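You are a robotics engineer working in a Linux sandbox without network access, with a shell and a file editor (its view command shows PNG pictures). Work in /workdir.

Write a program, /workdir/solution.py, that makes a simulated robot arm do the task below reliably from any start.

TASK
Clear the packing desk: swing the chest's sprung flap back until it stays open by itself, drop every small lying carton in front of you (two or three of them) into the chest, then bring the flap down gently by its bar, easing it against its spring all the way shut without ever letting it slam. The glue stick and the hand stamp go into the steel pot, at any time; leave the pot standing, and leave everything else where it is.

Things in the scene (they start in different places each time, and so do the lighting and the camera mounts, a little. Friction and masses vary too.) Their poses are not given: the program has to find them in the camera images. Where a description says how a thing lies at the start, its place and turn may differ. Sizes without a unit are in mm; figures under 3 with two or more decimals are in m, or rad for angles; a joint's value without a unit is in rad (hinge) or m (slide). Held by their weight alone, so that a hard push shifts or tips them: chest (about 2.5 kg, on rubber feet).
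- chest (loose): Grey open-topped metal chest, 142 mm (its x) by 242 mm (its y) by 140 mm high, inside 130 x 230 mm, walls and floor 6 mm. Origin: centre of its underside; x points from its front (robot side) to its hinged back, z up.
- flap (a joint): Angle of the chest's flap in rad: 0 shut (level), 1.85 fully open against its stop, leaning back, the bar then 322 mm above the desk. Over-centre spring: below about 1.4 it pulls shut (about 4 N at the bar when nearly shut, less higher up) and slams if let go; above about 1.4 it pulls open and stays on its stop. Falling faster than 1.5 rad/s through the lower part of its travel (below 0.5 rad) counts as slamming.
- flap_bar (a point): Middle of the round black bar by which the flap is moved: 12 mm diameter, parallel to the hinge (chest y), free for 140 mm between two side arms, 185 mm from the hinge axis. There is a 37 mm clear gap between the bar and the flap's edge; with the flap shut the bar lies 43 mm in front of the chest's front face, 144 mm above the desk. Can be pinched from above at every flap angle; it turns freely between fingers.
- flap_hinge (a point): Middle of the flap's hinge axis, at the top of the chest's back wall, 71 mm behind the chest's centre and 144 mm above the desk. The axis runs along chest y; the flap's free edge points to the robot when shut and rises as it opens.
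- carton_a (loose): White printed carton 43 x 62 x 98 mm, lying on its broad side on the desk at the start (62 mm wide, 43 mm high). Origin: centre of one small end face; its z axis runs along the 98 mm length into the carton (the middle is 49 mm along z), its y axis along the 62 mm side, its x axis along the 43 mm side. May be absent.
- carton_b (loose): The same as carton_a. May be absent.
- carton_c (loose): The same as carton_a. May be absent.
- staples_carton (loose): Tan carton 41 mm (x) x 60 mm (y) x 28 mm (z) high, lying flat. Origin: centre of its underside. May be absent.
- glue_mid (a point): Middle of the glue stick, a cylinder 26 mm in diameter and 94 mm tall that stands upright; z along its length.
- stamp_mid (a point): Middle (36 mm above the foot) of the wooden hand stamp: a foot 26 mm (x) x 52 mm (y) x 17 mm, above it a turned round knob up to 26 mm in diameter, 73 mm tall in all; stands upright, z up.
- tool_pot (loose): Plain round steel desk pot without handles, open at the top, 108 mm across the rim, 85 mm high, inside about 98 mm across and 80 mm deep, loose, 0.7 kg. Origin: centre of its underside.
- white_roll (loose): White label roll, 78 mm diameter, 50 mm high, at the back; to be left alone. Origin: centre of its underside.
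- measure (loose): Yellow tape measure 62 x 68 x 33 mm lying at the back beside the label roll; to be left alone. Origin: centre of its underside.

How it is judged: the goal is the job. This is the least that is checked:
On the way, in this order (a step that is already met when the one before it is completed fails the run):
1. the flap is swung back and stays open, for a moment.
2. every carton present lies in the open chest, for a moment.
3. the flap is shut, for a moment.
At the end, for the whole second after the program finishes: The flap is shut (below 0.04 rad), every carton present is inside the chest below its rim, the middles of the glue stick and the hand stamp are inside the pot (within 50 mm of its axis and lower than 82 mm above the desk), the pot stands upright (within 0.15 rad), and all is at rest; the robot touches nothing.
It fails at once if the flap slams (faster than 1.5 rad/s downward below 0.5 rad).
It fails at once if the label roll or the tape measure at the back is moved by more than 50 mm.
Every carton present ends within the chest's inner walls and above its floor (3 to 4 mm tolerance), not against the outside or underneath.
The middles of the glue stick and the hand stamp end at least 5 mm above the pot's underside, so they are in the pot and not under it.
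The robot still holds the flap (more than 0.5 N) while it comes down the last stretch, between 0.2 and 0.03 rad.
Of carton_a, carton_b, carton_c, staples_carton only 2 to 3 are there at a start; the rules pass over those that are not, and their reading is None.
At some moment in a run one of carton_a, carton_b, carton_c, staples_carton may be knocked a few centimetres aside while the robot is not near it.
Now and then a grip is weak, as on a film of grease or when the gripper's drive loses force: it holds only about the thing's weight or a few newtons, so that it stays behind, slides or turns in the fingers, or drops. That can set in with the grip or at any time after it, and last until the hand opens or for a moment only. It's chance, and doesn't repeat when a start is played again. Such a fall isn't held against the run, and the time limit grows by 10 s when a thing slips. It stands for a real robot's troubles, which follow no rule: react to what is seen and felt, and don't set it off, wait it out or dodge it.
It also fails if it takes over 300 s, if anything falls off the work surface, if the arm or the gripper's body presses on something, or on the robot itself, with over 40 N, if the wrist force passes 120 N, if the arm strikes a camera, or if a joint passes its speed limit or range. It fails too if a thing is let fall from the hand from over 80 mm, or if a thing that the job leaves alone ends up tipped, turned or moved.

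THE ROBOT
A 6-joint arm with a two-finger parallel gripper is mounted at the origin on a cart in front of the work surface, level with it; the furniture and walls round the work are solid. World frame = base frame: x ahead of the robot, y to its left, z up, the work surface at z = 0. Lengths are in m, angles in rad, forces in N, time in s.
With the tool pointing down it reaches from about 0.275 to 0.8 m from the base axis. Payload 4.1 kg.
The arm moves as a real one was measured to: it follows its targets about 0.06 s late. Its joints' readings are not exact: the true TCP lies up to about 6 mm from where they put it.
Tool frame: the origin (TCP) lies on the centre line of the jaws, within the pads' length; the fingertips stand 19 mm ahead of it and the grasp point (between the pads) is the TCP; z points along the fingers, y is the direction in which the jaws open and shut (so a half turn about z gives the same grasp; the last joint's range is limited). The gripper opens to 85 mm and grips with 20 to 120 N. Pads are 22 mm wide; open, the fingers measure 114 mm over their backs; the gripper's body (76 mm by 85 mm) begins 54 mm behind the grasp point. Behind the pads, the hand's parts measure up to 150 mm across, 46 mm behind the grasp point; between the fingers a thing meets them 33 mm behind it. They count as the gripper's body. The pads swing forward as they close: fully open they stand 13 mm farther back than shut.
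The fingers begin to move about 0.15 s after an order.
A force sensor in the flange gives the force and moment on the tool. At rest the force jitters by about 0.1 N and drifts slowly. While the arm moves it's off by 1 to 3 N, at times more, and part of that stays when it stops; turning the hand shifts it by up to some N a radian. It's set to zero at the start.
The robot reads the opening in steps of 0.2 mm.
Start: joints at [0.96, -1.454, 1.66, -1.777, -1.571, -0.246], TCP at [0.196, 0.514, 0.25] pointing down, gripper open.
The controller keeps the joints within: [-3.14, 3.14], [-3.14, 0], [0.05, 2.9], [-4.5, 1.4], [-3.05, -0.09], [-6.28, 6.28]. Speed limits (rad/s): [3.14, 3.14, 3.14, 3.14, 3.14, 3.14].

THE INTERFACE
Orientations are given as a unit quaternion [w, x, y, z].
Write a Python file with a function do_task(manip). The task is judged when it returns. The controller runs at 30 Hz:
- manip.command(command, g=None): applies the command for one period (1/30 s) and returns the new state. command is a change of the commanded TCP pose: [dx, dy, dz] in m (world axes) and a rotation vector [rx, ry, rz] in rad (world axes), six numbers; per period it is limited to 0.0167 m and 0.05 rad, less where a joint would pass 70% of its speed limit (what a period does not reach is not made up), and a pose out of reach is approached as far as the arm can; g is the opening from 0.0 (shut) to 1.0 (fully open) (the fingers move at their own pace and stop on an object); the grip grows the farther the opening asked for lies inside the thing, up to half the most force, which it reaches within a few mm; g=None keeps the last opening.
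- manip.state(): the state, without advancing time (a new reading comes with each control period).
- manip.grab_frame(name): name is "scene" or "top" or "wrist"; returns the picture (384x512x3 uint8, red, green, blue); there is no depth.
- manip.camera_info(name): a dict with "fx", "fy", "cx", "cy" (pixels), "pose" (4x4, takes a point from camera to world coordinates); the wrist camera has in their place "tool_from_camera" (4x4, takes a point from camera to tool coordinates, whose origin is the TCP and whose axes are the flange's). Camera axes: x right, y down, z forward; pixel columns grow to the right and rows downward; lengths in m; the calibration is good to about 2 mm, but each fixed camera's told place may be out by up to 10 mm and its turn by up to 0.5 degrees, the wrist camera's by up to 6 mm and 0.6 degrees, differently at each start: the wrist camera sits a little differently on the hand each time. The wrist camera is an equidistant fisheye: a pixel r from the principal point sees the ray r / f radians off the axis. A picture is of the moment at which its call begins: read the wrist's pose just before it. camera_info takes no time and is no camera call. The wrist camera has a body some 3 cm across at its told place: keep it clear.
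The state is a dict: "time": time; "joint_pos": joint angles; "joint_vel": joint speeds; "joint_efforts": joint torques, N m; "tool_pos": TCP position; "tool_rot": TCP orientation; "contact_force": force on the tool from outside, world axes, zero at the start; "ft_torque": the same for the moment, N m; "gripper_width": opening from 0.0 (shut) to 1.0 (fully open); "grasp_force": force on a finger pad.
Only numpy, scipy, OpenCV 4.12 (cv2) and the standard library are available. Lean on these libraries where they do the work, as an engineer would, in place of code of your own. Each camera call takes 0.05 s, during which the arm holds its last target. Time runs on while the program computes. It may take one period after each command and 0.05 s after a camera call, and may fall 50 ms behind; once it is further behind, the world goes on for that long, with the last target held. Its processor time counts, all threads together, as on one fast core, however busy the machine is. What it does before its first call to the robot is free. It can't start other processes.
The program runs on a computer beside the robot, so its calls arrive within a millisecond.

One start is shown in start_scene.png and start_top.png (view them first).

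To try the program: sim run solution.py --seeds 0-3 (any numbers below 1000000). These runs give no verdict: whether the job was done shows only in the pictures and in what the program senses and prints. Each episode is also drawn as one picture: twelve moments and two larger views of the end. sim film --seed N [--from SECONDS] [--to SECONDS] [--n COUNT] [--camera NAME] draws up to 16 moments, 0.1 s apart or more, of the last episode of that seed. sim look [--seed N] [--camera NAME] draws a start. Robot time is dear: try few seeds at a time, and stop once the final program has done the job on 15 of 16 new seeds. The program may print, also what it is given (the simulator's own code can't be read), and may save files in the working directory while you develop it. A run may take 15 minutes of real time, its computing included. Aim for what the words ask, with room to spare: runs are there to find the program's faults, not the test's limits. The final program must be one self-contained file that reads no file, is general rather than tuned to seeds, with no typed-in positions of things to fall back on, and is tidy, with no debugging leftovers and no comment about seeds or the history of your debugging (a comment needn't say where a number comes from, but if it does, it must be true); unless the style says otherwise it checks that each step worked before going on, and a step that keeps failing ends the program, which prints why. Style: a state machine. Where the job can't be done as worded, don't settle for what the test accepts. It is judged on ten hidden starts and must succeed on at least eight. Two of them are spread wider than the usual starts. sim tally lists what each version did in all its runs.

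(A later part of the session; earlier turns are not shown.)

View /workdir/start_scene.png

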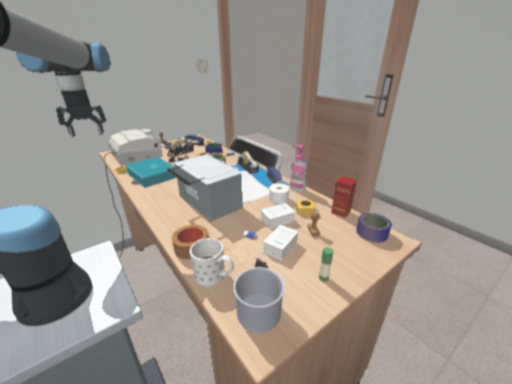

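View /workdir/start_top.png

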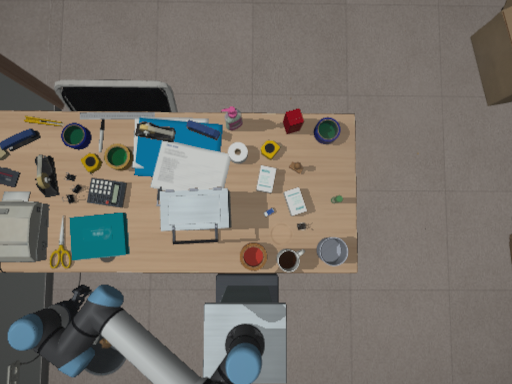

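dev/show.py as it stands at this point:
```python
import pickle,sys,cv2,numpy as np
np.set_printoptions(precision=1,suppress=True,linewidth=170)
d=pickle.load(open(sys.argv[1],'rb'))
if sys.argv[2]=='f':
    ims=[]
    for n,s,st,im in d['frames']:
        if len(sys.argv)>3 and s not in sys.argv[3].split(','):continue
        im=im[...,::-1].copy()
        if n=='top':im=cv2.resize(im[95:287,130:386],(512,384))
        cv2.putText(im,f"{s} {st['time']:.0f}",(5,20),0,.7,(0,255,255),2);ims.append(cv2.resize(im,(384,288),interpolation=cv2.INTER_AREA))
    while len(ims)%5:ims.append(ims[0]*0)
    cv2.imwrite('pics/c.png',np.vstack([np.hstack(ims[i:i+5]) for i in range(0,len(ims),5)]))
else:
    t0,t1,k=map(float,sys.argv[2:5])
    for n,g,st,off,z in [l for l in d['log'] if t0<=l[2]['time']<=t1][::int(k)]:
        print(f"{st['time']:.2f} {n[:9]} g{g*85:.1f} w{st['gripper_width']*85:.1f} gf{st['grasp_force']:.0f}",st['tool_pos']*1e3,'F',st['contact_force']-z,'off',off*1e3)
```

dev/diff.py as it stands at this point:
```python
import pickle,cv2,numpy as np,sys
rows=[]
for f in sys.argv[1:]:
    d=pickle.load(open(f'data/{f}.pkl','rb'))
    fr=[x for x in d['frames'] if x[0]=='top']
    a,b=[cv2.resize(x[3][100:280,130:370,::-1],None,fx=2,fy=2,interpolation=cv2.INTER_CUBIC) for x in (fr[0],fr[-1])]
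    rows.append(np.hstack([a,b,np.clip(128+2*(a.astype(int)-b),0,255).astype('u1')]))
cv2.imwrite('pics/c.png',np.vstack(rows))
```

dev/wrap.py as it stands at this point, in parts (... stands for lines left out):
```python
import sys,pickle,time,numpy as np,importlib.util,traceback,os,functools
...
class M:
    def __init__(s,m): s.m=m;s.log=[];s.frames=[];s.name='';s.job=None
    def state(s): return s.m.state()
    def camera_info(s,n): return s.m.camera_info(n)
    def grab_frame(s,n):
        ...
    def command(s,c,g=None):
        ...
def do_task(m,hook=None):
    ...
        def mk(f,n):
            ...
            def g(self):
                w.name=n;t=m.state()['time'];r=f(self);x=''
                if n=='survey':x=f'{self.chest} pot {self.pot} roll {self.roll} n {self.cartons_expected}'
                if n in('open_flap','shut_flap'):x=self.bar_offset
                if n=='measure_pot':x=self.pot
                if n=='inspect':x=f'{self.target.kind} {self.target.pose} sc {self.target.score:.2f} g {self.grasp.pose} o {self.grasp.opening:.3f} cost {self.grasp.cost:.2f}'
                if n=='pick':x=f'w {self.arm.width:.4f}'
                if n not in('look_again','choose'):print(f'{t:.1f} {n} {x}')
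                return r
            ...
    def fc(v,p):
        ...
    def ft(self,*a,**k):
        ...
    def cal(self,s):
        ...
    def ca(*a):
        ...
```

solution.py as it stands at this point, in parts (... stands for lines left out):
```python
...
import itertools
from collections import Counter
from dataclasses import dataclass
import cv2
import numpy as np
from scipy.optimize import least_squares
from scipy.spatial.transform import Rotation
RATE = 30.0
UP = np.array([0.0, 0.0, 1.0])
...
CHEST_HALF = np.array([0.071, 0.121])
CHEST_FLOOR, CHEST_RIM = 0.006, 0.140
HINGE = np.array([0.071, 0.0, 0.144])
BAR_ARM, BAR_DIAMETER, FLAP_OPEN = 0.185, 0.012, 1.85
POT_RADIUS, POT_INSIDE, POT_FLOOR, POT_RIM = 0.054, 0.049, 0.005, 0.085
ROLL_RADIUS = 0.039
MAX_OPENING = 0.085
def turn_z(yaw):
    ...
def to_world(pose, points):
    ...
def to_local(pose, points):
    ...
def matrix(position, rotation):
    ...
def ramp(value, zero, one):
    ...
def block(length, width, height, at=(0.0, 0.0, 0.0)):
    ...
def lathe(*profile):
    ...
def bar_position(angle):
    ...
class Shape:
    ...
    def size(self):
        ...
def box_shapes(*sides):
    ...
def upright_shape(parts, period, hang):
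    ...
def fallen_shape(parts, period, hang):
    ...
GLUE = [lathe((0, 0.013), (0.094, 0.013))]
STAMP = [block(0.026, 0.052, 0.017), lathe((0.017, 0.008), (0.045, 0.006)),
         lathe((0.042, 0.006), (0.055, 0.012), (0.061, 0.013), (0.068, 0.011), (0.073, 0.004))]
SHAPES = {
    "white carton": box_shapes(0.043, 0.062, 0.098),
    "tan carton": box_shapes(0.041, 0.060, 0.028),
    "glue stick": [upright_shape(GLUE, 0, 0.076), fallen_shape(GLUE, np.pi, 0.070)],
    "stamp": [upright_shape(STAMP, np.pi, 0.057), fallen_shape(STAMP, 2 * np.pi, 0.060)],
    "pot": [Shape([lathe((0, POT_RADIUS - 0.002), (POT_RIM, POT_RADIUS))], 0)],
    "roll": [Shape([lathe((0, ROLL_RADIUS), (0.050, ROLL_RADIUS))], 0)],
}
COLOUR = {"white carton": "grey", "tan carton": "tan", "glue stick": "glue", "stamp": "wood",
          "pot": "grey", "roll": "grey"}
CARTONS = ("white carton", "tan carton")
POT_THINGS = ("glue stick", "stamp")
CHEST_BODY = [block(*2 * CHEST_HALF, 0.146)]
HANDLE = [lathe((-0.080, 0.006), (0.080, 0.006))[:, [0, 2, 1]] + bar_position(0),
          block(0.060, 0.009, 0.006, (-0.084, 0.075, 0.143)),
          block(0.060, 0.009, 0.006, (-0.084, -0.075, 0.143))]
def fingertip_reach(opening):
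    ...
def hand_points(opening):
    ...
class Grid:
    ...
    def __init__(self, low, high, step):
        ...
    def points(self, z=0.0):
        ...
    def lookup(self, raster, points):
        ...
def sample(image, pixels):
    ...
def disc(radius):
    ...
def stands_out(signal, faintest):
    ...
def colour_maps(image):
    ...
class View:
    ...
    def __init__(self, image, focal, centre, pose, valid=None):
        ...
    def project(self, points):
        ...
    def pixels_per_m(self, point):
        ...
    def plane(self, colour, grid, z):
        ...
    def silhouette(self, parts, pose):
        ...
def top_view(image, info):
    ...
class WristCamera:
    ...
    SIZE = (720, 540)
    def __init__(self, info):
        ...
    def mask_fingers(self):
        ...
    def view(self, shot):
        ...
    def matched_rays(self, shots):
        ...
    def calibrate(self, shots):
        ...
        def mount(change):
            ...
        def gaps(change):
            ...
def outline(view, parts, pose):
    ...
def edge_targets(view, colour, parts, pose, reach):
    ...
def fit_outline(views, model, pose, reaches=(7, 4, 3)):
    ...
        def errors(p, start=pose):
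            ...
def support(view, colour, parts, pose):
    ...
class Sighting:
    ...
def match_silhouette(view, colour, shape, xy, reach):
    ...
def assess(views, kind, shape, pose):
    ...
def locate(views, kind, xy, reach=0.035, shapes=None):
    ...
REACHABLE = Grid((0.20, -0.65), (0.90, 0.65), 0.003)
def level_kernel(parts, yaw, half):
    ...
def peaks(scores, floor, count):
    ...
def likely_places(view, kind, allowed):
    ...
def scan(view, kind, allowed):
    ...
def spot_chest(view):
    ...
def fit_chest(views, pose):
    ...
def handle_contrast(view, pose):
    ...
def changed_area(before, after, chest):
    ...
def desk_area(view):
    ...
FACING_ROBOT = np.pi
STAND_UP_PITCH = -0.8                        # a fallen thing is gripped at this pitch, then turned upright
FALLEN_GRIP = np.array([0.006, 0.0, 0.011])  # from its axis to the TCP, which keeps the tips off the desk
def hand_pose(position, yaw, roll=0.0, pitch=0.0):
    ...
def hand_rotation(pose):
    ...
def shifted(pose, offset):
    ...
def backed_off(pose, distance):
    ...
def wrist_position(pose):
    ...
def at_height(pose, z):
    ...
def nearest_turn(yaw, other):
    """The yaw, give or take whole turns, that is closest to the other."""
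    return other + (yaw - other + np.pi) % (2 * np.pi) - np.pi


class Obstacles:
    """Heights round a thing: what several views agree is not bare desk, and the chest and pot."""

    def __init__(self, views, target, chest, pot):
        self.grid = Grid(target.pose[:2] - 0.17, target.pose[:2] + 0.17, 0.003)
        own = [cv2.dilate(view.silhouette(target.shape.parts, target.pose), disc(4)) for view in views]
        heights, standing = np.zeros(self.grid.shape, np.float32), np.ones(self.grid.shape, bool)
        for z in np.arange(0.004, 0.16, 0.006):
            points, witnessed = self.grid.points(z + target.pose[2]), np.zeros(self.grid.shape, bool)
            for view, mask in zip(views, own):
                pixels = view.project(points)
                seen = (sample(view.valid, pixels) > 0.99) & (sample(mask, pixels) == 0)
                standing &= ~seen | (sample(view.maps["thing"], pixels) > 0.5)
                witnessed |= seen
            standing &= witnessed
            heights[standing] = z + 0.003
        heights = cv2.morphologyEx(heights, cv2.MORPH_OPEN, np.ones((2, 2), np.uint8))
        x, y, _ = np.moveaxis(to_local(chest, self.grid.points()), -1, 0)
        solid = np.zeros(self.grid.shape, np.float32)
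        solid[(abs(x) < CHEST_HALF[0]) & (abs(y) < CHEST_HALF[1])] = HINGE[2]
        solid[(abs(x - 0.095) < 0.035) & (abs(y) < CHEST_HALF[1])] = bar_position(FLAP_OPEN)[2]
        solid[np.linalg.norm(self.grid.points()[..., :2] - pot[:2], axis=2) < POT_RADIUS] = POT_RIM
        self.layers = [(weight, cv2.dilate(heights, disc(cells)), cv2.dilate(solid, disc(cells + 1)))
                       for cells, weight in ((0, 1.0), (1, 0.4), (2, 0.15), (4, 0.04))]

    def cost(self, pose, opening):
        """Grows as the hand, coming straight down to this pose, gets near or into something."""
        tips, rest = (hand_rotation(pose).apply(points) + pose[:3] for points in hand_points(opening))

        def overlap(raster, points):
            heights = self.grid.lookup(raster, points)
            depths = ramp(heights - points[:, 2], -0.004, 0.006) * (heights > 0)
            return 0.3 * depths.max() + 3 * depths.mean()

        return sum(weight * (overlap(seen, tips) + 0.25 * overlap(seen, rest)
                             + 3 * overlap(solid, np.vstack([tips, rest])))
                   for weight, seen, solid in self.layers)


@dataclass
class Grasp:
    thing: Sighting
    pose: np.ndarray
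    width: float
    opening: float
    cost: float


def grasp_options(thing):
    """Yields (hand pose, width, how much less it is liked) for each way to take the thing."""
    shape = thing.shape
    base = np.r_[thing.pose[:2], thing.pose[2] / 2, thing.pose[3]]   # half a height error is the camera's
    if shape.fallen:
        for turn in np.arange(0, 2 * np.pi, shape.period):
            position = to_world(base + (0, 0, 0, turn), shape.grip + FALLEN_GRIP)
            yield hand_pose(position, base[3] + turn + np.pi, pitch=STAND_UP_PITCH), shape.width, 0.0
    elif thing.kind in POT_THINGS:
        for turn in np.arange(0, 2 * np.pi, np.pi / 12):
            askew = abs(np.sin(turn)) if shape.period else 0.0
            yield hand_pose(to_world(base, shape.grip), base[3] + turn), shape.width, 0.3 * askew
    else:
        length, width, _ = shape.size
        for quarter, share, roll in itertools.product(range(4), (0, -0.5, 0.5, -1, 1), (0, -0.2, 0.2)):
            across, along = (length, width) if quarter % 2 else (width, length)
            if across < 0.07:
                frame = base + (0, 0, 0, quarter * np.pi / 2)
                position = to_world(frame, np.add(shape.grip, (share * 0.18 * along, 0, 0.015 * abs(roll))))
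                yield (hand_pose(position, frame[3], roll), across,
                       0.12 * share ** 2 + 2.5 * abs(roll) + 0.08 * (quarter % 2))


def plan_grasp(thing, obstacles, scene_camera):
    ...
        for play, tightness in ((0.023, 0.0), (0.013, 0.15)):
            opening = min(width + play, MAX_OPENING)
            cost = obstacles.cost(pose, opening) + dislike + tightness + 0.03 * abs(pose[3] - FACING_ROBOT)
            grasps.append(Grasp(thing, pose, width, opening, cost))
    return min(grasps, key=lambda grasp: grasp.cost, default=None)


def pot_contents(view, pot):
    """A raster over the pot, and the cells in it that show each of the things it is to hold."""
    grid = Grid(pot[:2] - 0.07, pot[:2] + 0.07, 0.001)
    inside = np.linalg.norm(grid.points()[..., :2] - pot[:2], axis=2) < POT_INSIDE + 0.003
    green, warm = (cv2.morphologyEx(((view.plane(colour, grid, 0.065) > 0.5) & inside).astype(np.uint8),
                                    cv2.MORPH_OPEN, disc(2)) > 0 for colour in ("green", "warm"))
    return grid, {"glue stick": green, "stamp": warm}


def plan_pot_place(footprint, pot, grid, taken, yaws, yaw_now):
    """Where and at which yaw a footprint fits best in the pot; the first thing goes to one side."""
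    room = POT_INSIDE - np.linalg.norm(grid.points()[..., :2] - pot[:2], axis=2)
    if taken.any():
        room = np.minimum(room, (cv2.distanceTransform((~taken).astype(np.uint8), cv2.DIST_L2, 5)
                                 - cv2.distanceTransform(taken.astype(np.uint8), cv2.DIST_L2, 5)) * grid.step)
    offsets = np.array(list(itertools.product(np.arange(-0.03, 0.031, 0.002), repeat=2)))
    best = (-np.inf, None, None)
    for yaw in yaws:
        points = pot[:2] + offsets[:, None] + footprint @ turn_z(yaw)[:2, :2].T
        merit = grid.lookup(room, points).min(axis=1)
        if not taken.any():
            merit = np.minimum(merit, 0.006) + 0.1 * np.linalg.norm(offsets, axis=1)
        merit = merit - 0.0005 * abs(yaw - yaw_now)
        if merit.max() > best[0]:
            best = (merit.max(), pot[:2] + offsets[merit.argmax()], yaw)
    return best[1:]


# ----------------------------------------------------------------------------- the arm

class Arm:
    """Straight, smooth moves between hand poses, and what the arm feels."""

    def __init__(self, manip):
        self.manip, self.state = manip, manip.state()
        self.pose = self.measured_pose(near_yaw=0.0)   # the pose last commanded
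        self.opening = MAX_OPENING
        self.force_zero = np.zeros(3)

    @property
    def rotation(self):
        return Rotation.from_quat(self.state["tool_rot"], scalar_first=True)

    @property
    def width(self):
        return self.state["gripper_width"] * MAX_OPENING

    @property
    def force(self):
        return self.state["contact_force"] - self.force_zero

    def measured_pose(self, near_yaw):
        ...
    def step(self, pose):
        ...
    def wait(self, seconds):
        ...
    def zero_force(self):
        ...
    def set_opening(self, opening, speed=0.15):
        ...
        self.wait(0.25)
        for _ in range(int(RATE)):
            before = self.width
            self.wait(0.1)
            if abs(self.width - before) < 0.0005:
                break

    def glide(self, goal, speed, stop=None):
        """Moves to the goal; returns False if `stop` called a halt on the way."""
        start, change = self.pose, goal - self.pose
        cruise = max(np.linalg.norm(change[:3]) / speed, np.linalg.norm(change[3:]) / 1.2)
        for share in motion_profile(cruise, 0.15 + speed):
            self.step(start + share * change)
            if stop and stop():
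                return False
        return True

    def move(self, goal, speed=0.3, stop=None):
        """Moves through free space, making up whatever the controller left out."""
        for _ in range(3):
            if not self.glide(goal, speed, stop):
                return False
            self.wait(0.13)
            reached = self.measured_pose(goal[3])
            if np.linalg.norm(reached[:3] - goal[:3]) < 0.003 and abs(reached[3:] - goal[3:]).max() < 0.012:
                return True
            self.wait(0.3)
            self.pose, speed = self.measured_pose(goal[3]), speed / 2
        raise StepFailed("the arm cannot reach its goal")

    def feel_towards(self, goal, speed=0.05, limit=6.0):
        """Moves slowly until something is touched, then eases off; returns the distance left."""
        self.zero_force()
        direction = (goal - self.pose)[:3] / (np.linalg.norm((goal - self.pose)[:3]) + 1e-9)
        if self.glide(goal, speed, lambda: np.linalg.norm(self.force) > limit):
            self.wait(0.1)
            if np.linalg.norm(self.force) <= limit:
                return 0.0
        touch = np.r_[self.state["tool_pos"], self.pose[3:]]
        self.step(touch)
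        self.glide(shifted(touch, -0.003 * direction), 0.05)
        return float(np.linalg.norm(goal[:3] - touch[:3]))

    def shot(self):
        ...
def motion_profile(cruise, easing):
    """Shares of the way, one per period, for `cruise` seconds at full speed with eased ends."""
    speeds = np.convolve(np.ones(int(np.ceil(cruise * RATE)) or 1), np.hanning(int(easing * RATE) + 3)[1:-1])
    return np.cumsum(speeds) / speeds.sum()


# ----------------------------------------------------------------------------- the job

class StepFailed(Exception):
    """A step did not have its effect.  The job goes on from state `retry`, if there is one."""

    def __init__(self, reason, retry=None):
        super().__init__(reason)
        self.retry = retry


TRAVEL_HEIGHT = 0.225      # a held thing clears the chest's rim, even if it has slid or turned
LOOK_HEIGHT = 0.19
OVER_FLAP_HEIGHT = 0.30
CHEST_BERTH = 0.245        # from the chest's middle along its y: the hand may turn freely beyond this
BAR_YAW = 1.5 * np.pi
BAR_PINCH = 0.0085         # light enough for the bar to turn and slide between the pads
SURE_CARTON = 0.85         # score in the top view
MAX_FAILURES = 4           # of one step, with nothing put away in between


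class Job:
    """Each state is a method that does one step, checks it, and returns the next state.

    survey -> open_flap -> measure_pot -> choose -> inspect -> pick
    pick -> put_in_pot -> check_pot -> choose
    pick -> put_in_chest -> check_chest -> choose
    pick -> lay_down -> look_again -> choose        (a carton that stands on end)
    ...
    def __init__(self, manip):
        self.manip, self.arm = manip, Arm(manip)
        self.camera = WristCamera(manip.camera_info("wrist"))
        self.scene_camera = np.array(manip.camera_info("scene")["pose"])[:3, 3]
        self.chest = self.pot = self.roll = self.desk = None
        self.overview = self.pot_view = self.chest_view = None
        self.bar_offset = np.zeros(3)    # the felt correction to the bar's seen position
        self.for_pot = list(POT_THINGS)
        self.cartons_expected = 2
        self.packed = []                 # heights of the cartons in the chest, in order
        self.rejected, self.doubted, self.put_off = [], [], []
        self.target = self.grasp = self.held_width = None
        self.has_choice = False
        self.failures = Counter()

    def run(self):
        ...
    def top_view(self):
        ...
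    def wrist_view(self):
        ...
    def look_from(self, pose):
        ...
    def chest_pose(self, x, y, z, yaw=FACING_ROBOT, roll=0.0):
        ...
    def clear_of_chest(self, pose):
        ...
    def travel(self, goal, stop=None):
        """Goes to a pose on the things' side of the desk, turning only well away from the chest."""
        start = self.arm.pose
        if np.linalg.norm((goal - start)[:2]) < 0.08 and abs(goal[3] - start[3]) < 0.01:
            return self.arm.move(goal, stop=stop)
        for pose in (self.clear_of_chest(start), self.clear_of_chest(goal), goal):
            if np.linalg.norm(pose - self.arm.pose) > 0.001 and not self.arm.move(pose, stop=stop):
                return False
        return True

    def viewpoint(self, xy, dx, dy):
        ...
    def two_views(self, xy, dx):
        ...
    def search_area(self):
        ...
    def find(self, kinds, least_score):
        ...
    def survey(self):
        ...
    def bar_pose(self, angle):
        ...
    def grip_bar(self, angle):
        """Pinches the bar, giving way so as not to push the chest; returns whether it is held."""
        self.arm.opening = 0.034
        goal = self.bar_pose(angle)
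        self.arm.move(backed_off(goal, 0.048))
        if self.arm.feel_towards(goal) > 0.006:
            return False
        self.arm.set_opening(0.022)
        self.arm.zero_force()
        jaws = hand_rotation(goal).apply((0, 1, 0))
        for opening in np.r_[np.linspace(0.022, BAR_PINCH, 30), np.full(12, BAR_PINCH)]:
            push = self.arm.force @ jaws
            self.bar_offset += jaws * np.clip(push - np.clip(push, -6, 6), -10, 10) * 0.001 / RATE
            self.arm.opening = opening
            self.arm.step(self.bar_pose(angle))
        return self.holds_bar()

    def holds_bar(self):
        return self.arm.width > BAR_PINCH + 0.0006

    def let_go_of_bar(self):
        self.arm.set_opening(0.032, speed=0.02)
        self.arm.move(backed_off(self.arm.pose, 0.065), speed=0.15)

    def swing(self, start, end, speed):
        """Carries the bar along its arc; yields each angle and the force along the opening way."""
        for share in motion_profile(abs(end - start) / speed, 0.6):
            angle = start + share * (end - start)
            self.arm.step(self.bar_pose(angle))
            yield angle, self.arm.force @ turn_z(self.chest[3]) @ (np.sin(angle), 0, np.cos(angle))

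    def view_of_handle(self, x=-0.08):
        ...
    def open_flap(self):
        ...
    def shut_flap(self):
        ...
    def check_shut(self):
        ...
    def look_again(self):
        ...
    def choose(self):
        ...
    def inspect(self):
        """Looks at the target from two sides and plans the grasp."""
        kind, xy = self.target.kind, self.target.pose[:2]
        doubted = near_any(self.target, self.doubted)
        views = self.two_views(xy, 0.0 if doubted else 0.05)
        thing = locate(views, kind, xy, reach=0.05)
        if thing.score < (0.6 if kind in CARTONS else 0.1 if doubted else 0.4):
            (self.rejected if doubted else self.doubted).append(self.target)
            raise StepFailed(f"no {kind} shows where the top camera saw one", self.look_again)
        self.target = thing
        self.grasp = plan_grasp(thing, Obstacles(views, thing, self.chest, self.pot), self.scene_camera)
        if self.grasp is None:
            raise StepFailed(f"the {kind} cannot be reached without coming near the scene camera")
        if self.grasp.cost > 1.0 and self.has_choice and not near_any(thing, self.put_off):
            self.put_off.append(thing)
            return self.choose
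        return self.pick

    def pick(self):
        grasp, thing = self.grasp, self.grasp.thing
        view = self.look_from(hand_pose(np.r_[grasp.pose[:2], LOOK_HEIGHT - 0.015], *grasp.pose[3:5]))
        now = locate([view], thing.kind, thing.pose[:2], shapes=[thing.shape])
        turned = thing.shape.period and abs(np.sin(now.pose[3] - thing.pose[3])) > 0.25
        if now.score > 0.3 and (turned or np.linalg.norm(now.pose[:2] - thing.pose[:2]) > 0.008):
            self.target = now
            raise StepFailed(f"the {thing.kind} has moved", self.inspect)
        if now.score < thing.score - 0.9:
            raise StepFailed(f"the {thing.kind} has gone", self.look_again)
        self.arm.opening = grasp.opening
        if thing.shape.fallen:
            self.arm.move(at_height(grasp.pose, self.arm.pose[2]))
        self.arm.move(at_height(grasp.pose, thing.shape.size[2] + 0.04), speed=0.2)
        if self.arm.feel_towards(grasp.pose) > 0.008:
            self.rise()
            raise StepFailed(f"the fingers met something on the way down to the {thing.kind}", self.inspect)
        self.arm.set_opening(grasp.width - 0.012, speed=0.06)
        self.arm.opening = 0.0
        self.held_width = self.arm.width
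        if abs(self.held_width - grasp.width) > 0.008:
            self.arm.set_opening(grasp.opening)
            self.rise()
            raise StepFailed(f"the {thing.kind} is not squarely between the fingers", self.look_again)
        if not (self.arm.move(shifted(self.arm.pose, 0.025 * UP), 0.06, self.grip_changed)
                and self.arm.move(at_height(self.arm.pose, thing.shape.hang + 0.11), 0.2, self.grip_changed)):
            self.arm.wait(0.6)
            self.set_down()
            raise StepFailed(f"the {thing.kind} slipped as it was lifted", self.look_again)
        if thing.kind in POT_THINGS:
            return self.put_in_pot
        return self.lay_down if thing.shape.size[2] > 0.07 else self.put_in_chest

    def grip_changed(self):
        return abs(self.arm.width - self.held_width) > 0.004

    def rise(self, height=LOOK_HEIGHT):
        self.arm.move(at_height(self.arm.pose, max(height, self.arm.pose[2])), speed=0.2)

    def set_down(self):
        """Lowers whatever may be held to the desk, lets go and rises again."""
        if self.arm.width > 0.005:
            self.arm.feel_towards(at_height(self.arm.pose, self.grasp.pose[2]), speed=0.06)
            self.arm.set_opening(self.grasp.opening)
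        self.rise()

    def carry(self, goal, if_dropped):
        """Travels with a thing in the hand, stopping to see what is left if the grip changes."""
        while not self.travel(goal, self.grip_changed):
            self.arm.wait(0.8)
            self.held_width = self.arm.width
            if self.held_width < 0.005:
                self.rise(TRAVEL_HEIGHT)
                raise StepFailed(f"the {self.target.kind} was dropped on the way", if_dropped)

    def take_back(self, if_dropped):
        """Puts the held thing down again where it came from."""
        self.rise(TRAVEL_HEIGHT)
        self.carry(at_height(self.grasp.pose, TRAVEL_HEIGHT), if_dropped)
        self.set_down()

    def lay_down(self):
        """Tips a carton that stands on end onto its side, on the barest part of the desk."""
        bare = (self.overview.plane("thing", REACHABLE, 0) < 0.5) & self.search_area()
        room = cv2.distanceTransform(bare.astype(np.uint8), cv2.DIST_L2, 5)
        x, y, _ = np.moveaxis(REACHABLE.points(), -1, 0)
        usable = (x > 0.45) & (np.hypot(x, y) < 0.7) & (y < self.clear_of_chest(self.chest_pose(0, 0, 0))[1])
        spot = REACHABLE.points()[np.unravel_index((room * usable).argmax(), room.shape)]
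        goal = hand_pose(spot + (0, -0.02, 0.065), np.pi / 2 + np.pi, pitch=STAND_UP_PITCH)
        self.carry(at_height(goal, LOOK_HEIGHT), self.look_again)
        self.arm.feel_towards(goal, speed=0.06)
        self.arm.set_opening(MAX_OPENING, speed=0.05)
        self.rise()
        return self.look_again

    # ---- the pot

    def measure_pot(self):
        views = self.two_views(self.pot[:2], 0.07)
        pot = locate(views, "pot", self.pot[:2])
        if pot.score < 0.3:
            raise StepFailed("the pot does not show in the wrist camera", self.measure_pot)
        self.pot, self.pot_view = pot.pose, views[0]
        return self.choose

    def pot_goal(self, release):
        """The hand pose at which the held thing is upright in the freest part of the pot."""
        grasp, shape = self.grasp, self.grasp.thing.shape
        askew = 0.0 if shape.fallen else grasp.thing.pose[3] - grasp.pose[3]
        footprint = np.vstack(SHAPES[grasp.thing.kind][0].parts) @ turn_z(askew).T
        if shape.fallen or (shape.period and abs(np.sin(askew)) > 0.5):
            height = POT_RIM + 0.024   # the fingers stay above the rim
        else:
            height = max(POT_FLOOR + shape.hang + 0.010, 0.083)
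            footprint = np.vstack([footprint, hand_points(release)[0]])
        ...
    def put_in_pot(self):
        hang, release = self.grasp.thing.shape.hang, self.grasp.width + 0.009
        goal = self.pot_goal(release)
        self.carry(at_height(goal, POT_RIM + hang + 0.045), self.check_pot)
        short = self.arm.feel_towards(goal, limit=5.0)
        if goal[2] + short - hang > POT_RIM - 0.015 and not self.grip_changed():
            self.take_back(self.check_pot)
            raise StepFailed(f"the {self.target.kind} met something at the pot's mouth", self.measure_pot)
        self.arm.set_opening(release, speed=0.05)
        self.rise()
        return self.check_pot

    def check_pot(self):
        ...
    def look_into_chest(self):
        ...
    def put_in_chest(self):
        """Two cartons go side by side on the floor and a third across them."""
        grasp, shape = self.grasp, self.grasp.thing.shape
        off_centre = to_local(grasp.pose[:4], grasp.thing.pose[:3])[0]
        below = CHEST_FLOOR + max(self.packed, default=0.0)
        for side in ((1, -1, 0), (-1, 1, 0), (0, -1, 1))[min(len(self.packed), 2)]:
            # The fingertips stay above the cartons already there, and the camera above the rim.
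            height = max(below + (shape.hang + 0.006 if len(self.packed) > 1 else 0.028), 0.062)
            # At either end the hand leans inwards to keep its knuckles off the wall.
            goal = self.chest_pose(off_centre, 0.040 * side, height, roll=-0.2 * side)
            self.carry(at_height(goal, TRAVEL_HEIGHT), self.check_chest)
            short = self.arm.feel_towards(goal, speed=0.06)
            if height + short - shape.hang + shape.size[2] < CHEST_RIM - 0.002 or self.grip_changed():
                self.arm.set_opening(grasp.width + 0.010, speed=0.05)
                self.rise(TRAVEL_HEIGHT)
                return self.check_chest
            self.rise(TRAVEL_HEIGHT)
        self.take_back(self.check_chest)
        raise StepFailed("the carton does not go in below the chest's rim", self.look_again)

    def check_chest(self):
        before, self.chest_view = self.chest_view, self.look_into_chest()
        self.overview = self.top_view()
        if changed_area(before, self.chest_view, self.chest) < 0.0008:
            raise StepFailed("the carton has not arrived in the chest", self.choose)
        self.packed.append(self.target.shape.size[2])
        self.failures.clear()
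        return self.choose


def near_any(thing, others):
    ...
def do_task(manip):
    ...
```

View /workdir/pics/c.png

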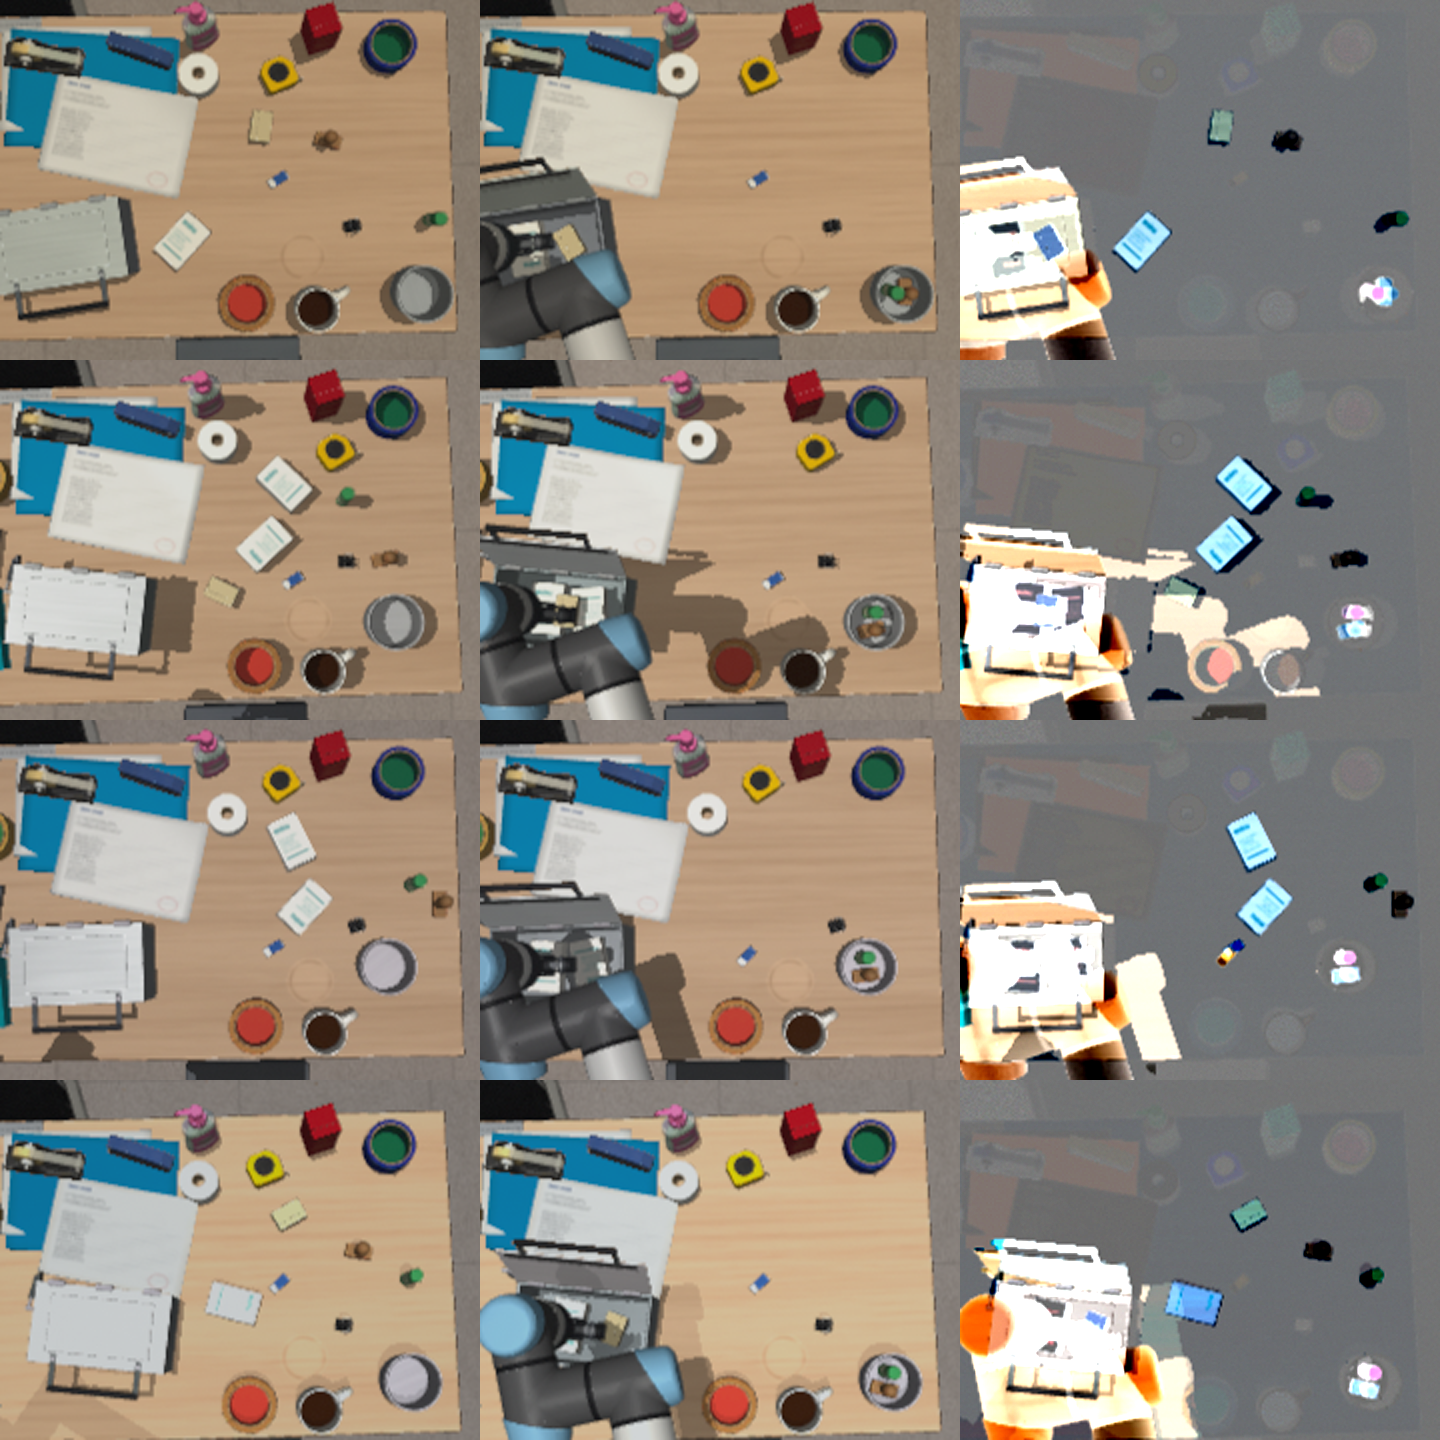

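```bash
cd /workdir; python3 - <<'E'
import pickle,cv2,numpy as np
d=pickle.load(open('data/r4566872.pkl','rb'))
ims=[]
for n,s,st,im in d['frames']:
    if st['time']<25 or (n=='wrist' and not 58<st['time']<86):continue
    im=im[...,::-1].copy()
    if n=='top':im=cv2.resize(im[130:274,180:372],(512,384))
    cv2.putText(im,f"{s} {st['time']:.0f}",(5,20),0,.7,(0,255,255),2);ims.append(cv2.resize(im,(384,288),interpolation=cv2.INTER_AREA))
while len(ims)%4:ims.append(ims[0]*0)
cv2.imwrite('pics/c.png',np.vstack([np.hstack(ims[i:i+4]) for i in range(0,len(ims),4)]))
E
```

View /workdir/pics/c.png

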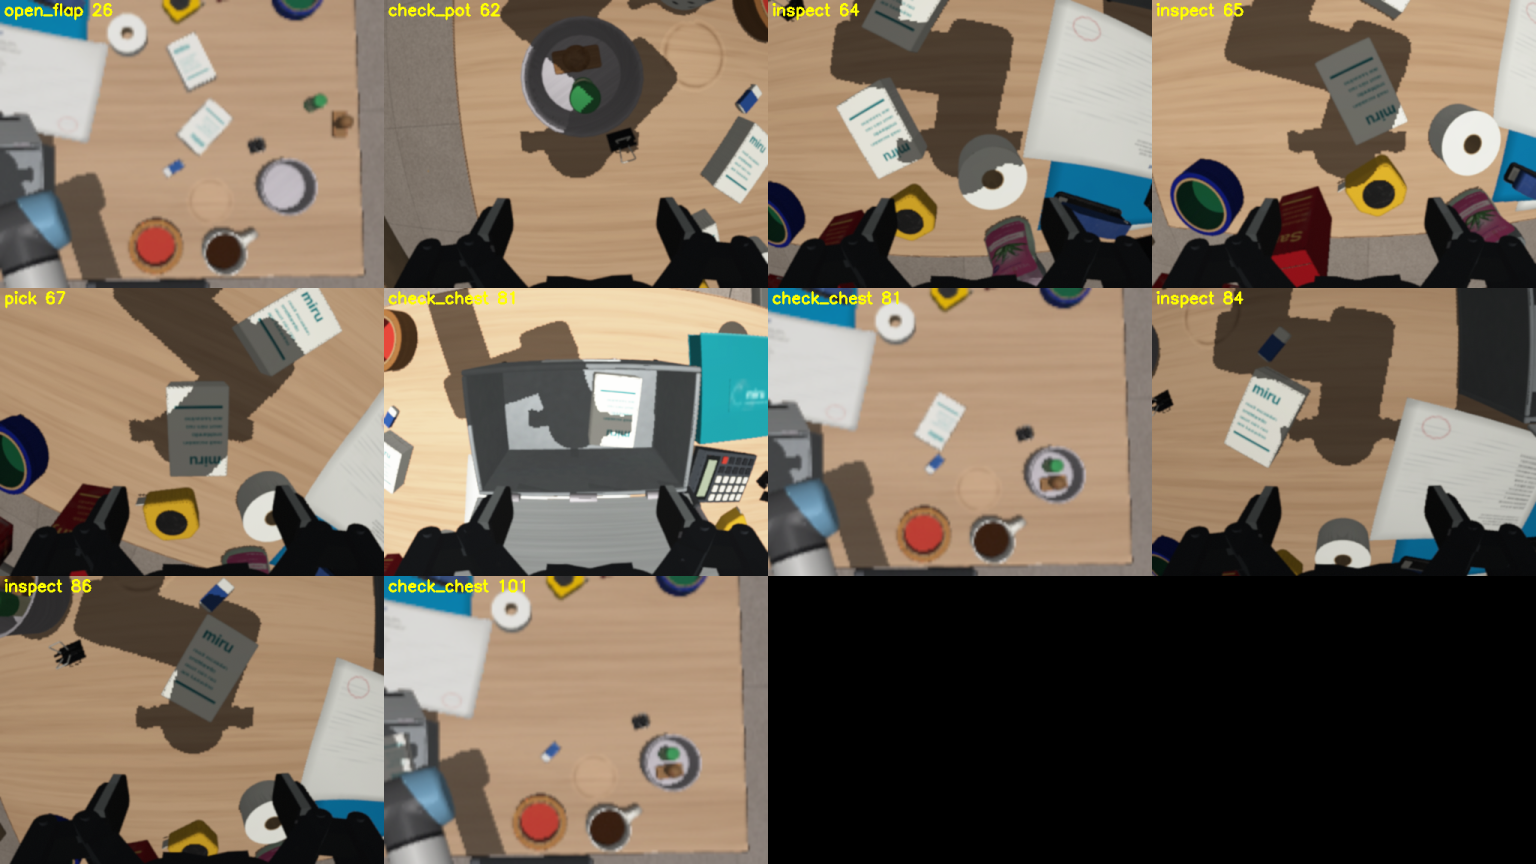

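```bash
cd /workdir; cat > dev/ed.py <<'E'
class Ed:
    def __init__(s,f='/workdir/solution.py'):s.f=f;s.s=open(f).read()
    def rep(s,a,b):
        assert s.s.count(a)==1,(s.s.count(a),a)
        s.s=s.s.replace(a,b)
    def between(s,a,b,new):
        i=s.s.index(a);j=s.s.index(b,i);s.s=s.s[:i]+new+s.s[j:]
    def save(s):open(s.f,'w').write(s.s)
E
python3 - <<'E'
import sys;sys.path.insert(0,'dev')
from ed import Ed
e=Ed();rep,between=e.rep,e.between
between('def grasp_options(','def pot_contents','''def grasp_options(thing, desk_height):
    """Yields (hand pose, width, how much less it is liked) for each way to take the thing."""
    shape = thing.shape
    base = np.r_[thing.pose[:2], desk_height, thing.pose[3]]
    if shape.fallen:
        for turn in np.arange(0, 2 * np.pi, shape.period):
            position = to_world(base + (0, 0, 0, turn), shape.grip + FALLEN_GRIP)
            yield hand_pose(position, base[3] + turn + np.pi, pitch=STAND_UP_PITCH), shape.width, 0.0
    elif thing.kind in POT_THINGS:
        for turn in np.arange(0, 2 * np.pi, np.pi / 12):
            askew = abs(np.sin(turn)) if shape.period else 0.0
            yield hand_pose(to_world(base, shape.grip), base[3] + turn), shape.width, 0.3 * askew
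    else:
        length, width, _ = shape.size
        for quarter, share in itertools.product(range(4), (0, -0.5, 0.5, -1, 1)):
            across, along = (length, width) if quarter % 2 else (width, length)
            if across < 0.07:
                frame = base + (0, 0, 0, quarter * np.pi / 2)
                position = to_world(frame, np.add(shape.grip, (share * 0.18 * along, 0, 0)))
                yield hand_pose(position, frame[3]), across, 0.12 * share ** 2 + 0.08 * (quarter % 2)


def plan_grasp(thing, obstacles, desk_height, scene_camera):
    """The least risky grasp, or None if each would bring the arm close to the scene camera."""
    grasps = []
    for pose, width, dislike in grasp_options(thing, desk_height):
        pose[3] = nearest_turn(pose[3], FACING_ROBOT)
        if np.linalg.norm(wrist_position(pose)[:2] - scene_camera[:2]) < 0.32:
            continue
        for play, tightness in ((0.023, 0.0), (0.014, 0.12)):
            opening = min(width + play, MAX_OPENING)
            risk = obstacles.risk(pose, opening)
            cost = risk + dislike + tightness + 0.03 * abs(pose[3] - FACING_ROBOT)
            grasps.append(Grasp(thing, pose, width, opening, risk, cost))
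    return min(grasps, key=lambda grasp: grasp.cost, default=None)


def plan_drag(thing, obstacles, desk_height):
    """Where shut fingers press on a hemmed-in carton, and the slide that frees it; or None."""
    length, width, height = thing.shape.size
    base = np.r_[thing.pose[:2], desk_height, thing.pose[3]]
    presses = []
    for x, y, turn in itertools.product((0, -0.3, 0.3), (0, -0.3, 0.3), np.arange(0, 2 * np.pi, np.pi / 6)):
        position = to_world(base, (x * length, y * width, height + fingertip_reach(0)))
        pose = hand_pose(position, nearest_turn(base[3] + turn, FACING_ROBOT))
        presses.append((obstacles.risk(shifted(pose, 0.005 * UP), 0) + 2 * np.hypot(x * length, y * width)
                        + 0.01 * abs(pose[3] - FACING_ROBOT), pose))
    press_cost, press = min(presses, key=lambda option: option[0])
    cells = itertools.product(np.linspace(-0.5, 0.5, 17) * length, np.linspace(-0.5, 0.5, 11) * width, [0])
    footprint = to_world(base, list(cells))
    centred = [(pose, across) for pose, across, dislike in grasp_options(thing, desk_height) if dislike == 0]
    slides = []
    for distance, heading in itertools.product((0.03, 0.05, 0.07), np.arange(0, 2 * np.pi, np.pi / 8)):
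        slide = turn_z(heading) @ (distance, 0, 0)
        swept = max(obstacles.covered(footprint + share * slide) for share in (0.3, 0.6, 1.0, 1.15))
        risk = min(obstacles.risk(shifted(pose, slide), min(across + 0.023, MAX_OPENING)) for pose, across in centred)
        hand = obstacles.risk(shifted(press, slide + 0.005 * UP), 0)
        slides.append((30 * max(swept - obstacles.covered(footprint), 0) + risk + hand + distance, slide))
    slide_cost, slide = min(slides, key=lambda option: option[0])
    return (press, slide) if press_cost < 1.5 and slide_cost < 1.5 else None


''')
rep('''    opening: float
    cost: float
''','''    opening: float
    risk: float
    cost: float
''')
rep('''    def cost(self, pose, opening):
''','''    def covered(self, points):
        """The share of some points of the desk on which something stands."""
        _, seen, solid = self.layers[0]
        return (self.grid.lookup(np.maximum(seen, solid), points) > 0).mean()

    def risk(self, pose, opening):
''')
between('    def glide(','    def move(','''    def glide(self, goal, speed, stop=None, braking=0):
        """Moves to the goal; if `stop` calls a halt, brakes over some periods and returns False."""
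        start, change = self.pose, goal - self.pose
        cruise = max(np.linalg.norm(change[:3]) / speed, np.linalg.norm(change[3:]) / 1.2)
        shares = motion_profile(cruise, 0.15 + speed)
        for share, pace in zip(shares, np.diff(shares, prepend=0)):
            self.step(start + share * change)
            if stop and stop():
                for further in np.cumsum(np.linspace(pace, 0, braking + 2)[1:-1]):
                    self.step(start + min(share + further, 1) * change)
                return False
        return True

''')
rep("if not self.glide(goal, speed, stop):","if not self.glide(goal, speed, stop, braking=6):")
between('    def feel_towards(','    def shot(','''    def feel_towards(self, goal, speed=0.05, limit=6.0, stop=None):
        """Moves slowly until something is touched, then eases off; returns the distance left."""
        self.zero_force()
        direction = (goal - self.pose)[:3] / (np.linalg.norm((goal - self.pose)[:3]) + 1e-9)
        if self.glide(goal, speed, lambda: np.linalg.norm(self.force) > limit or (stop and stop())):
            self.wait(0.1)
            if np.linalg.norm(self.force) <= limit:
                return 0.0
        touch = np.r_[self.state["tool_pos"], self.pose[3:]]
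        self.step(touch)
        self.glide(shifted(touch, -0.003 * direction), 0.05)
        return float(np.linalg.norm(goal[:3] - touch[:3]))

    def press_along(self, slide, force):
        """From just above a level surface, presses on it with a steady force and slides along."""
        self.zero_force()
        for pace in np.r_[np.zeros(50), np.diff(motion_profile(np.linalg.norm(slide) / 0.03, 0.3), prepend=0)]:
            sink = 0.0006 * np.clip(force - self.force[2], -20, force) / RATE
            self.step(shifted(self.pose, pace * slide - sink * UP))
            if np.linalg.norm(self.force[:2]) > 2 * force:
                break

''')
rep('''    @property
    def force(self):''','''    @property
    def grip(self):
        return self.state["grasp_force"]

    @property
    def force(self):''')
rep("BAR_PINCH = 0.0085 ","BAR_PINCH = 0.011  ")
rep("SURE_CARTON = 0.85 ","WEAK_GRIP = 25.0           # on a thing; a sound grip is about 60 N\nTOO_TIGHT = 0.5            # risk of a grasp\nSURE_CARTON = 0.85 ")
rep("    pick -> lay_down","    inspect -> drag_clear -> inspect                (a carton that is hemmed in)\n    pick -> lay_down")
rep("self.target = self.grasp = self.held_width = None","self.target = self.grasp = self.drag = self.held_width = None")
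rep("        self.failures = Counter()\n","        self.drags = 0\n        self.failures = Counter()\n")
rep('''        return self.holds_bar()

    def holds_bar(self):
        return self.arm.width > BAR_PINCH + 0.0006
''','''        return self.arm.grip > 8 and abs(self.arm.width - BAR_DIAMETER) < 0.004
''')
rep("self.arm.set_opening(0.032, speed=0.02)","self.arm.set_opening(np.clip(self.arm.width + 0.02, 0.032, MAX_OPENING), speed=0.02)")
rep('''            self.arm.step(self.bar_pose(angle))
            yield angle''','''            # Should the flap force a weak grip open, the hand moves so as to keep the lower finger under the bar.
            gape = max(self.arm.width, BAR_DIAMETER)
            pose = self.bar_pose(angle)
            follow = (0, -(gape - BAR_DIAMETER) / 2, fingertip_reach(BAR_DIAMETER) - fingertip_reach(gape))
            self.arm.step(shifted(pose, hand_rotation(pose).apply(follow)))
            yield angle''')
between('        self.target = thing\n','        view = self.look_from(hand_pose','''        self.target = thing
        obstacles = Obstacles(views, thing, self.chest, self.pot)
        desk_height = np.median([thing.pose[2], self.chest[2], self.pot[2]]) / 2
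        self.grasp = plan_grasp(thing, obstacles, desk_height, self.scene_camera)
        if self.grasp is None:
            raise StepFailed(f"the {kind} cannot be reached without coming near the scene camera")
        if self.grasp.risk > TOO_TIGHT and kind in CARTONS:
            if self.has_choice and not near_any(thing, self.put_off):
                self.put_off.append(thing)
                return self.choose
            self.drag = plan_drag(thing, obstacles, desk_height) if self.drags < 3 else None
            if self.drag:
                return self.drag_clear
        return self.pick

    def drag_clear(self):
        """Slides a carton by its top to where the fingers fit round it."""
        press, slide = self.drag
        self.drags += 1
        self.arm.opening = 0.0
        self.travel(at_height(press, LOOK_HEIGHT))
        self.arm.move(shifted(press, 0.02 * UP), speed=0.2)
        touched = self.arm.feel_towards(shifted(press, -0.012 * UP), speed=0.025, limit=4.0) > 0
        if touched:
            self.arm.press_along(slide, force=7.0)
        self.rise()
        if not touched:
            raise StepFailed("there is no carton's top under the fingers", self.look_again)
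        self.target.pose[:2] += 0.6 * slide[:2]
        return self.inspect

    def pick(self):
        grasp, thing = self.grasp, self.grasp.thing
''')
rep("hand_pose(np.r_[grasp.pose[:2], LOOK_HEIGHT - 0.015], *grasp.pose[3:5])","hand_pose(np.r_[grasp.pose[:2], LOOK_HEIGHT - 0.015], grasp.pose[3])")
between('''            self.rise()
            raise StepFailed(f"the {thing.kind} is not squarely''','''        self.arm.feel_towards(goal, speed=0.06)
        self.arm.set_opening(MAX''','''            self.rise()
            if self.held_width < 0.005 and thing.score < 0.9 and thing.kind in CARTONS:
                self.rejected.append(thing)
            raise StepFailed(f"the {thing.kind} is not squarely between the fingers", self.look_again)
        if not (self.arm.move(shifted(self.arm.pose, 0.025 * UP), 0.06, self.grip_fails)
                and self.arm.move(at_height(self.arm.pose, thing.shape.hang + 0.11), 0.2, self.grip_fails)):
            self.set_down(self.arm.pose[:2])
            raise StepFailed(f"the grip on the {thing.kind} gave way as it was lifted", self.inspect)
        if thing.kind in POT_THINGS:
            return self.put_in_pot
        return self.lay_down if thing.shape.size[2] > 0.07 else self.put_in_chest

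    # ---- carrying

    def grip_fails(self):
        return self.arm.grip < WEAK_GRIP or abs(self.arm.width - self.held_width) > 0.004

    def grip_lost(self):
        return self.arm.width < 0.4 * self.held_width

    def rise(self, height=LOOK_HEIGHT):
        self.arm.move(at_height(self.arm.pose, max(height, self.arm.pose[2])), speed=0.2)

    def set_down(self, xy):
        """Lowers whatever is still held to the desk, lets go and rises again."""
        low = np.r_[xy, self.grasp.pose[2], self.arm.pose[3:]]
        near = at_height(low, min(self.arm.pose[2], self.grasp.thing.shape.hang + 0.045))
        if self.arm.glide(near, 0.25, self.grip_lost, braking=3):
            self.arm.feel_towards(low, speed=0.07, stop=self.grip_lost)
        if not self.grip_lost():
            self.arm.set_opening(self.grasp.opening)
        self.rise()

    def bare_spots(self, radius):
        """Places on the desk with nothing within the radius, and with room for the hand."""
        points = REACHABLE.points()
        own = np.linalg.norm(points[..., :2] - self.target.pose[:2], axis=2) < self.target.shape.size[0] / 2 + 0.01
        bare = ((self.overview.plane("thing", REACHABLE, 0) < 0.5) | own) & self.search_area()
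        room = cv2.distanceTransform(bare.astype(np.uint8), cv2.DIST_L2, 5) * REACHABLE.step
        usable = (to_local(self.chest, points)[..., 1] < -CHEST_BERTH + 0.01) \\
            & (np.linalg.norm(points[..., :2] - self.pot[:2], axis=2) > POT_RADIUS + 0.07) \\
            & (points[..., 0] > 0.42) & (np.linalg.norm(points, axis=2) < 0.75)
        return points[usable & (room > radius), :2]

    def carry(self, goal, if_dropped):
        """Travels with a thing in the hand.  If the grip weakens, the thing is set down to be
        gripped afresh, unless there is no free place for it close by."""
        spots = self.bare_spots(0.075 if self.target.kind in CARTONS else 0.05)
        if self.travel(goal, self.grip_fails):
            return
        distances = np.linalg.norm(spots - self.arm.pose[:2], axis=1)
        if not self.grip_lost() and (distances < 0.035).any():
            self.set_down(spots[distances.argmin()])
            raise StepFailed(f"the grip on the {self.target.kind} gave way and it was set down", self.look_again)
        if not self.travel(goal, self.grip_lost):
            self.rise(TRAVEL_HEIGHT)
            raise StepFailed(f"the {self.target.kind} was dropped on the way", if_dropped)

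    def take_back(self, if_dropped):
        """Puts the held thing down again where it came from."""
        self.rise(TRAVEL_HEIGHT)
        self.carry(at_height(self.grasp.pose, TRAVEL_HEIGHT), if_dropped)
        self.set_down(self.grasp.pose[:2])

    def lay_down(self):
        """Tips a carton that stands on end onto its side, on the barest part of the desk."""
        spots = next((spots for spots in map(self.bare_spots, (0.10, 0.08, 0.06)) if len(spots)), None)
        if spots is None:
            self.set_down(self.arm.pose[:2])
            raise StepFailed("there is no room to lay the carton down")
        spot = spots[np.linalg.norm(spots - self.arm.pose[:2], axis=1).argmin()]
        goal = hand_pose(np.r_[spot - (0.01, 0), 0.065], 0.0, pitch=STAND_UP_PITCH)
        self.carry(at_height(goal, LOOK_HEIGHT), self.look_again)
''')
e.s=e.s.replace("self.grip_changed()","self.grip_lost()")
rep("short = self.arm.feel_towards(goal, limit=5.0)","short = self.arm.feel_towards(goal, limit=5.0, stop=self.grip_lost)")
rep("short = self.arm.feel_towards(goal, speed=0.06)","short = self.arm.feel_towards(goal, speed=0.06, stop=self.grip_lost)")
rep('''        self.packed.append(self.target.shape.size[2])
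''','''        self.packed.append(self.target.shape.size[2])
        self.drags = 0
''')
rep('''        if np.linalg.norm((goal - start)[:2]) < 0.08 and abs(goal[3] - start[3]) < 0.01:
''','''        if abs(goal[3] - start[3]) < 0.01 and np.linalg.norm((goal - start)[:2]) < 0.08:
''')
rep('''        for pose in (self.clear_of_chest(start), self.clear_of_chest(goal), goal):
''','''        lined_up = abs(goal[2:4] - start[2:4]).max() < 0.005 and \\
            np.linalg.norm((self.clear_of_chest(goal) - self.clear_of_chest(start))[:2]) < 0.005
        for pose in [goal] if lined_up else [self.clear_of_chest(start), self.clear_of_chest(goal), goal]:
''')
e.save()
w=open('dev/wrap.py').read().replace("cost {self.grasp.cost:.2f}","risk {self.grasp.risk:.2f}").replace("lay_down'","lay_down drag_clear'").replace("                if n=='pick'","                if n=='drag_clear':x=self.drag\n                if n=='pick'")
open('dev/wrap.py','w').write(w)
E
cat > dev/test_drag.py <<'E'
import sys;sys.path.insert(0,'/workdir/dev')
import wrap,numpy as np
S=wrap.S
def hook(job,w):
    # cartons first; every first grasp counts as too tight; stop after two cartons were dragged
    job.for_pot=[]
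    pg=S.plan_grasp;n=[0]
    def f(*a):
        g=pg(*a);n[0]+=1
        job.has_choice=False
        if n[0]==1:g.risk=1
        if n[0]==3:job.cartons_expected=0
        return g
    S.plan_grasp=f
    cc=job.check_chest
    def c():
        cc();return job.shut_flap
    c.__name__='check_chest';job.check_chest=c
def do_task(m):wrap.do_task(m,hook)
E
sim run dev/test_drag.py --seeds 5,6
```

```text
seed 5: ran (79.68 s, 2.84 s of it while the program computed)
  peaks (forces smoothed over 0.04 s; joint_speed as a share of its limit): {'wrist_N': 16.98, 'joint_speed': 0.68}
  printed:
       cal True
       fit_chest [ 0.507   0.3084 -0.0021 -0.0628] 0.9
    0.0 survey [ 0.507   0.3084 -0.0021 -0.0628] pot [ 0.4704 -0.2194  0.0001 -0.0643] roll [ 0.7455  0.0354 -0.      0.0768] n 2
       fit_chest [0.4902 0.3244 0.009  0.0915] 0.36
    10.7 open_flap [ 0.0008 -0.0001  0.0008]
    26.4 measure_pot [ 0.4738 -0.2162 -0.0012  0.1306]
    30.9 inspect white carton [ 0.602  -0.031  -0.0007  0.2036] sc 1.30 g [ 0.602  -0.031   0.0284  3.3452  0.      0.    ] o 0.085 risk 1.00
       touch, left 0.0123
    33.9 drag_clear (array([ 0.602 , -0.031 ,  0.0614,  3.3452,  0.    ,  0.    ]), array([0.03, 0.  , 0.  ]))
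    41.3 inspect white carton [ 0.6324 -0.0314 -0.0009  0.2038] sc 1.29 g [ 0.6324 -0.0314  0.0284  3.3454  0.      0.    ] o 0.085 risk 0.00
    43.6 pick w 0.0607
    49.7 put_in_chest 
       changed mm2 6566
    57.6 check_chest 
    59.2 shut_flap [ 0.0008 -0.0001  0.0008]
       fit_chest [ 0.5069  0.3083 -0.0018 -0.0649] 0.89
       fit_chest [ 0.5069  0.3086 -0.0019 -0.0621] 0.94
    75.8 check_shut 
    Done: 1 cartons in the shut chest, glue stick and stamp in the pot.
       weak 12 34.225 34.5917
    /workdir/data/r75428188.pkl
seed 6: ran (81.27 s, 2.83 s of it while the program computed)
  peaks (forces smoothed over 0.04 s; joint_speed as a share of its limit): {'wrist_N': 14.86, 'joint_speed': 0.7}
  printed:
       cal True
       fit_chest [ 0.4891  0.2458  0.0038 -0.031 ] 0.96
    0.0 survey [ 0.4891  0.2458  0.0038 -0.031 ] pot [ 0.3879 -0.3574 -0.0002  0.1549] roll [ 0.7494  0.0398  0.0001 -0.0003] n 2
       fit_chest [ 0.5055  0.2164  0.009  -0.0607] 0.12
    10.8 open_flap [0. 0. 0.]
    26.5 measure_pot [ 0.3893 -0.3476  0.0057  0.0622]
    31.1 inspect white carton [ 0.6863 -0.1196  0.0062  0.5662] sc 1.29 g [ 0.6863 -0.1196  0.0319  3.7078  0.      0.    ] o 0.085 risk 1.00
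       touch, left 0.0093
    34.7 drag_clear (array([ 0.6863, -0.1196,  0.0649,  3.1842,  0.    ,  0.    ]), array([0.03, 0.  , 0.  ]))
    42.2 inspect white carton [ 0.7164 -0.1199  0.0065  0.5638] sc 1.29 g [ 0.7164 -0.1199  0.0319  3.7054  0.      0.    ] o 0.085 risk 0.00
    44.7 pick w 0.0605
    51.0 put_in_chest 
       changed mm2 5801
    59.1 check_chest 
    60.7 shut_flap [0. 0. 0.]
       fit_chest [ 0.4894  0.2454  0.0041 -0.0336] 0.97
       fit_chest [ 0.4891  0.2453  0.0039 -0.0347] 0.98
    77.5 check_shut 
    Done: 1 cartons in the shut chest, glue stick and stamp in the pot.
       weak 12 35.0333 35.4
    /workdir/data/r79449832.pkl
seed 5 drawn, picture: /workdir/pics/film_35_5.png
seed 6 drawn, picture: /workdir/pics/film_35_6.png
2 run
```

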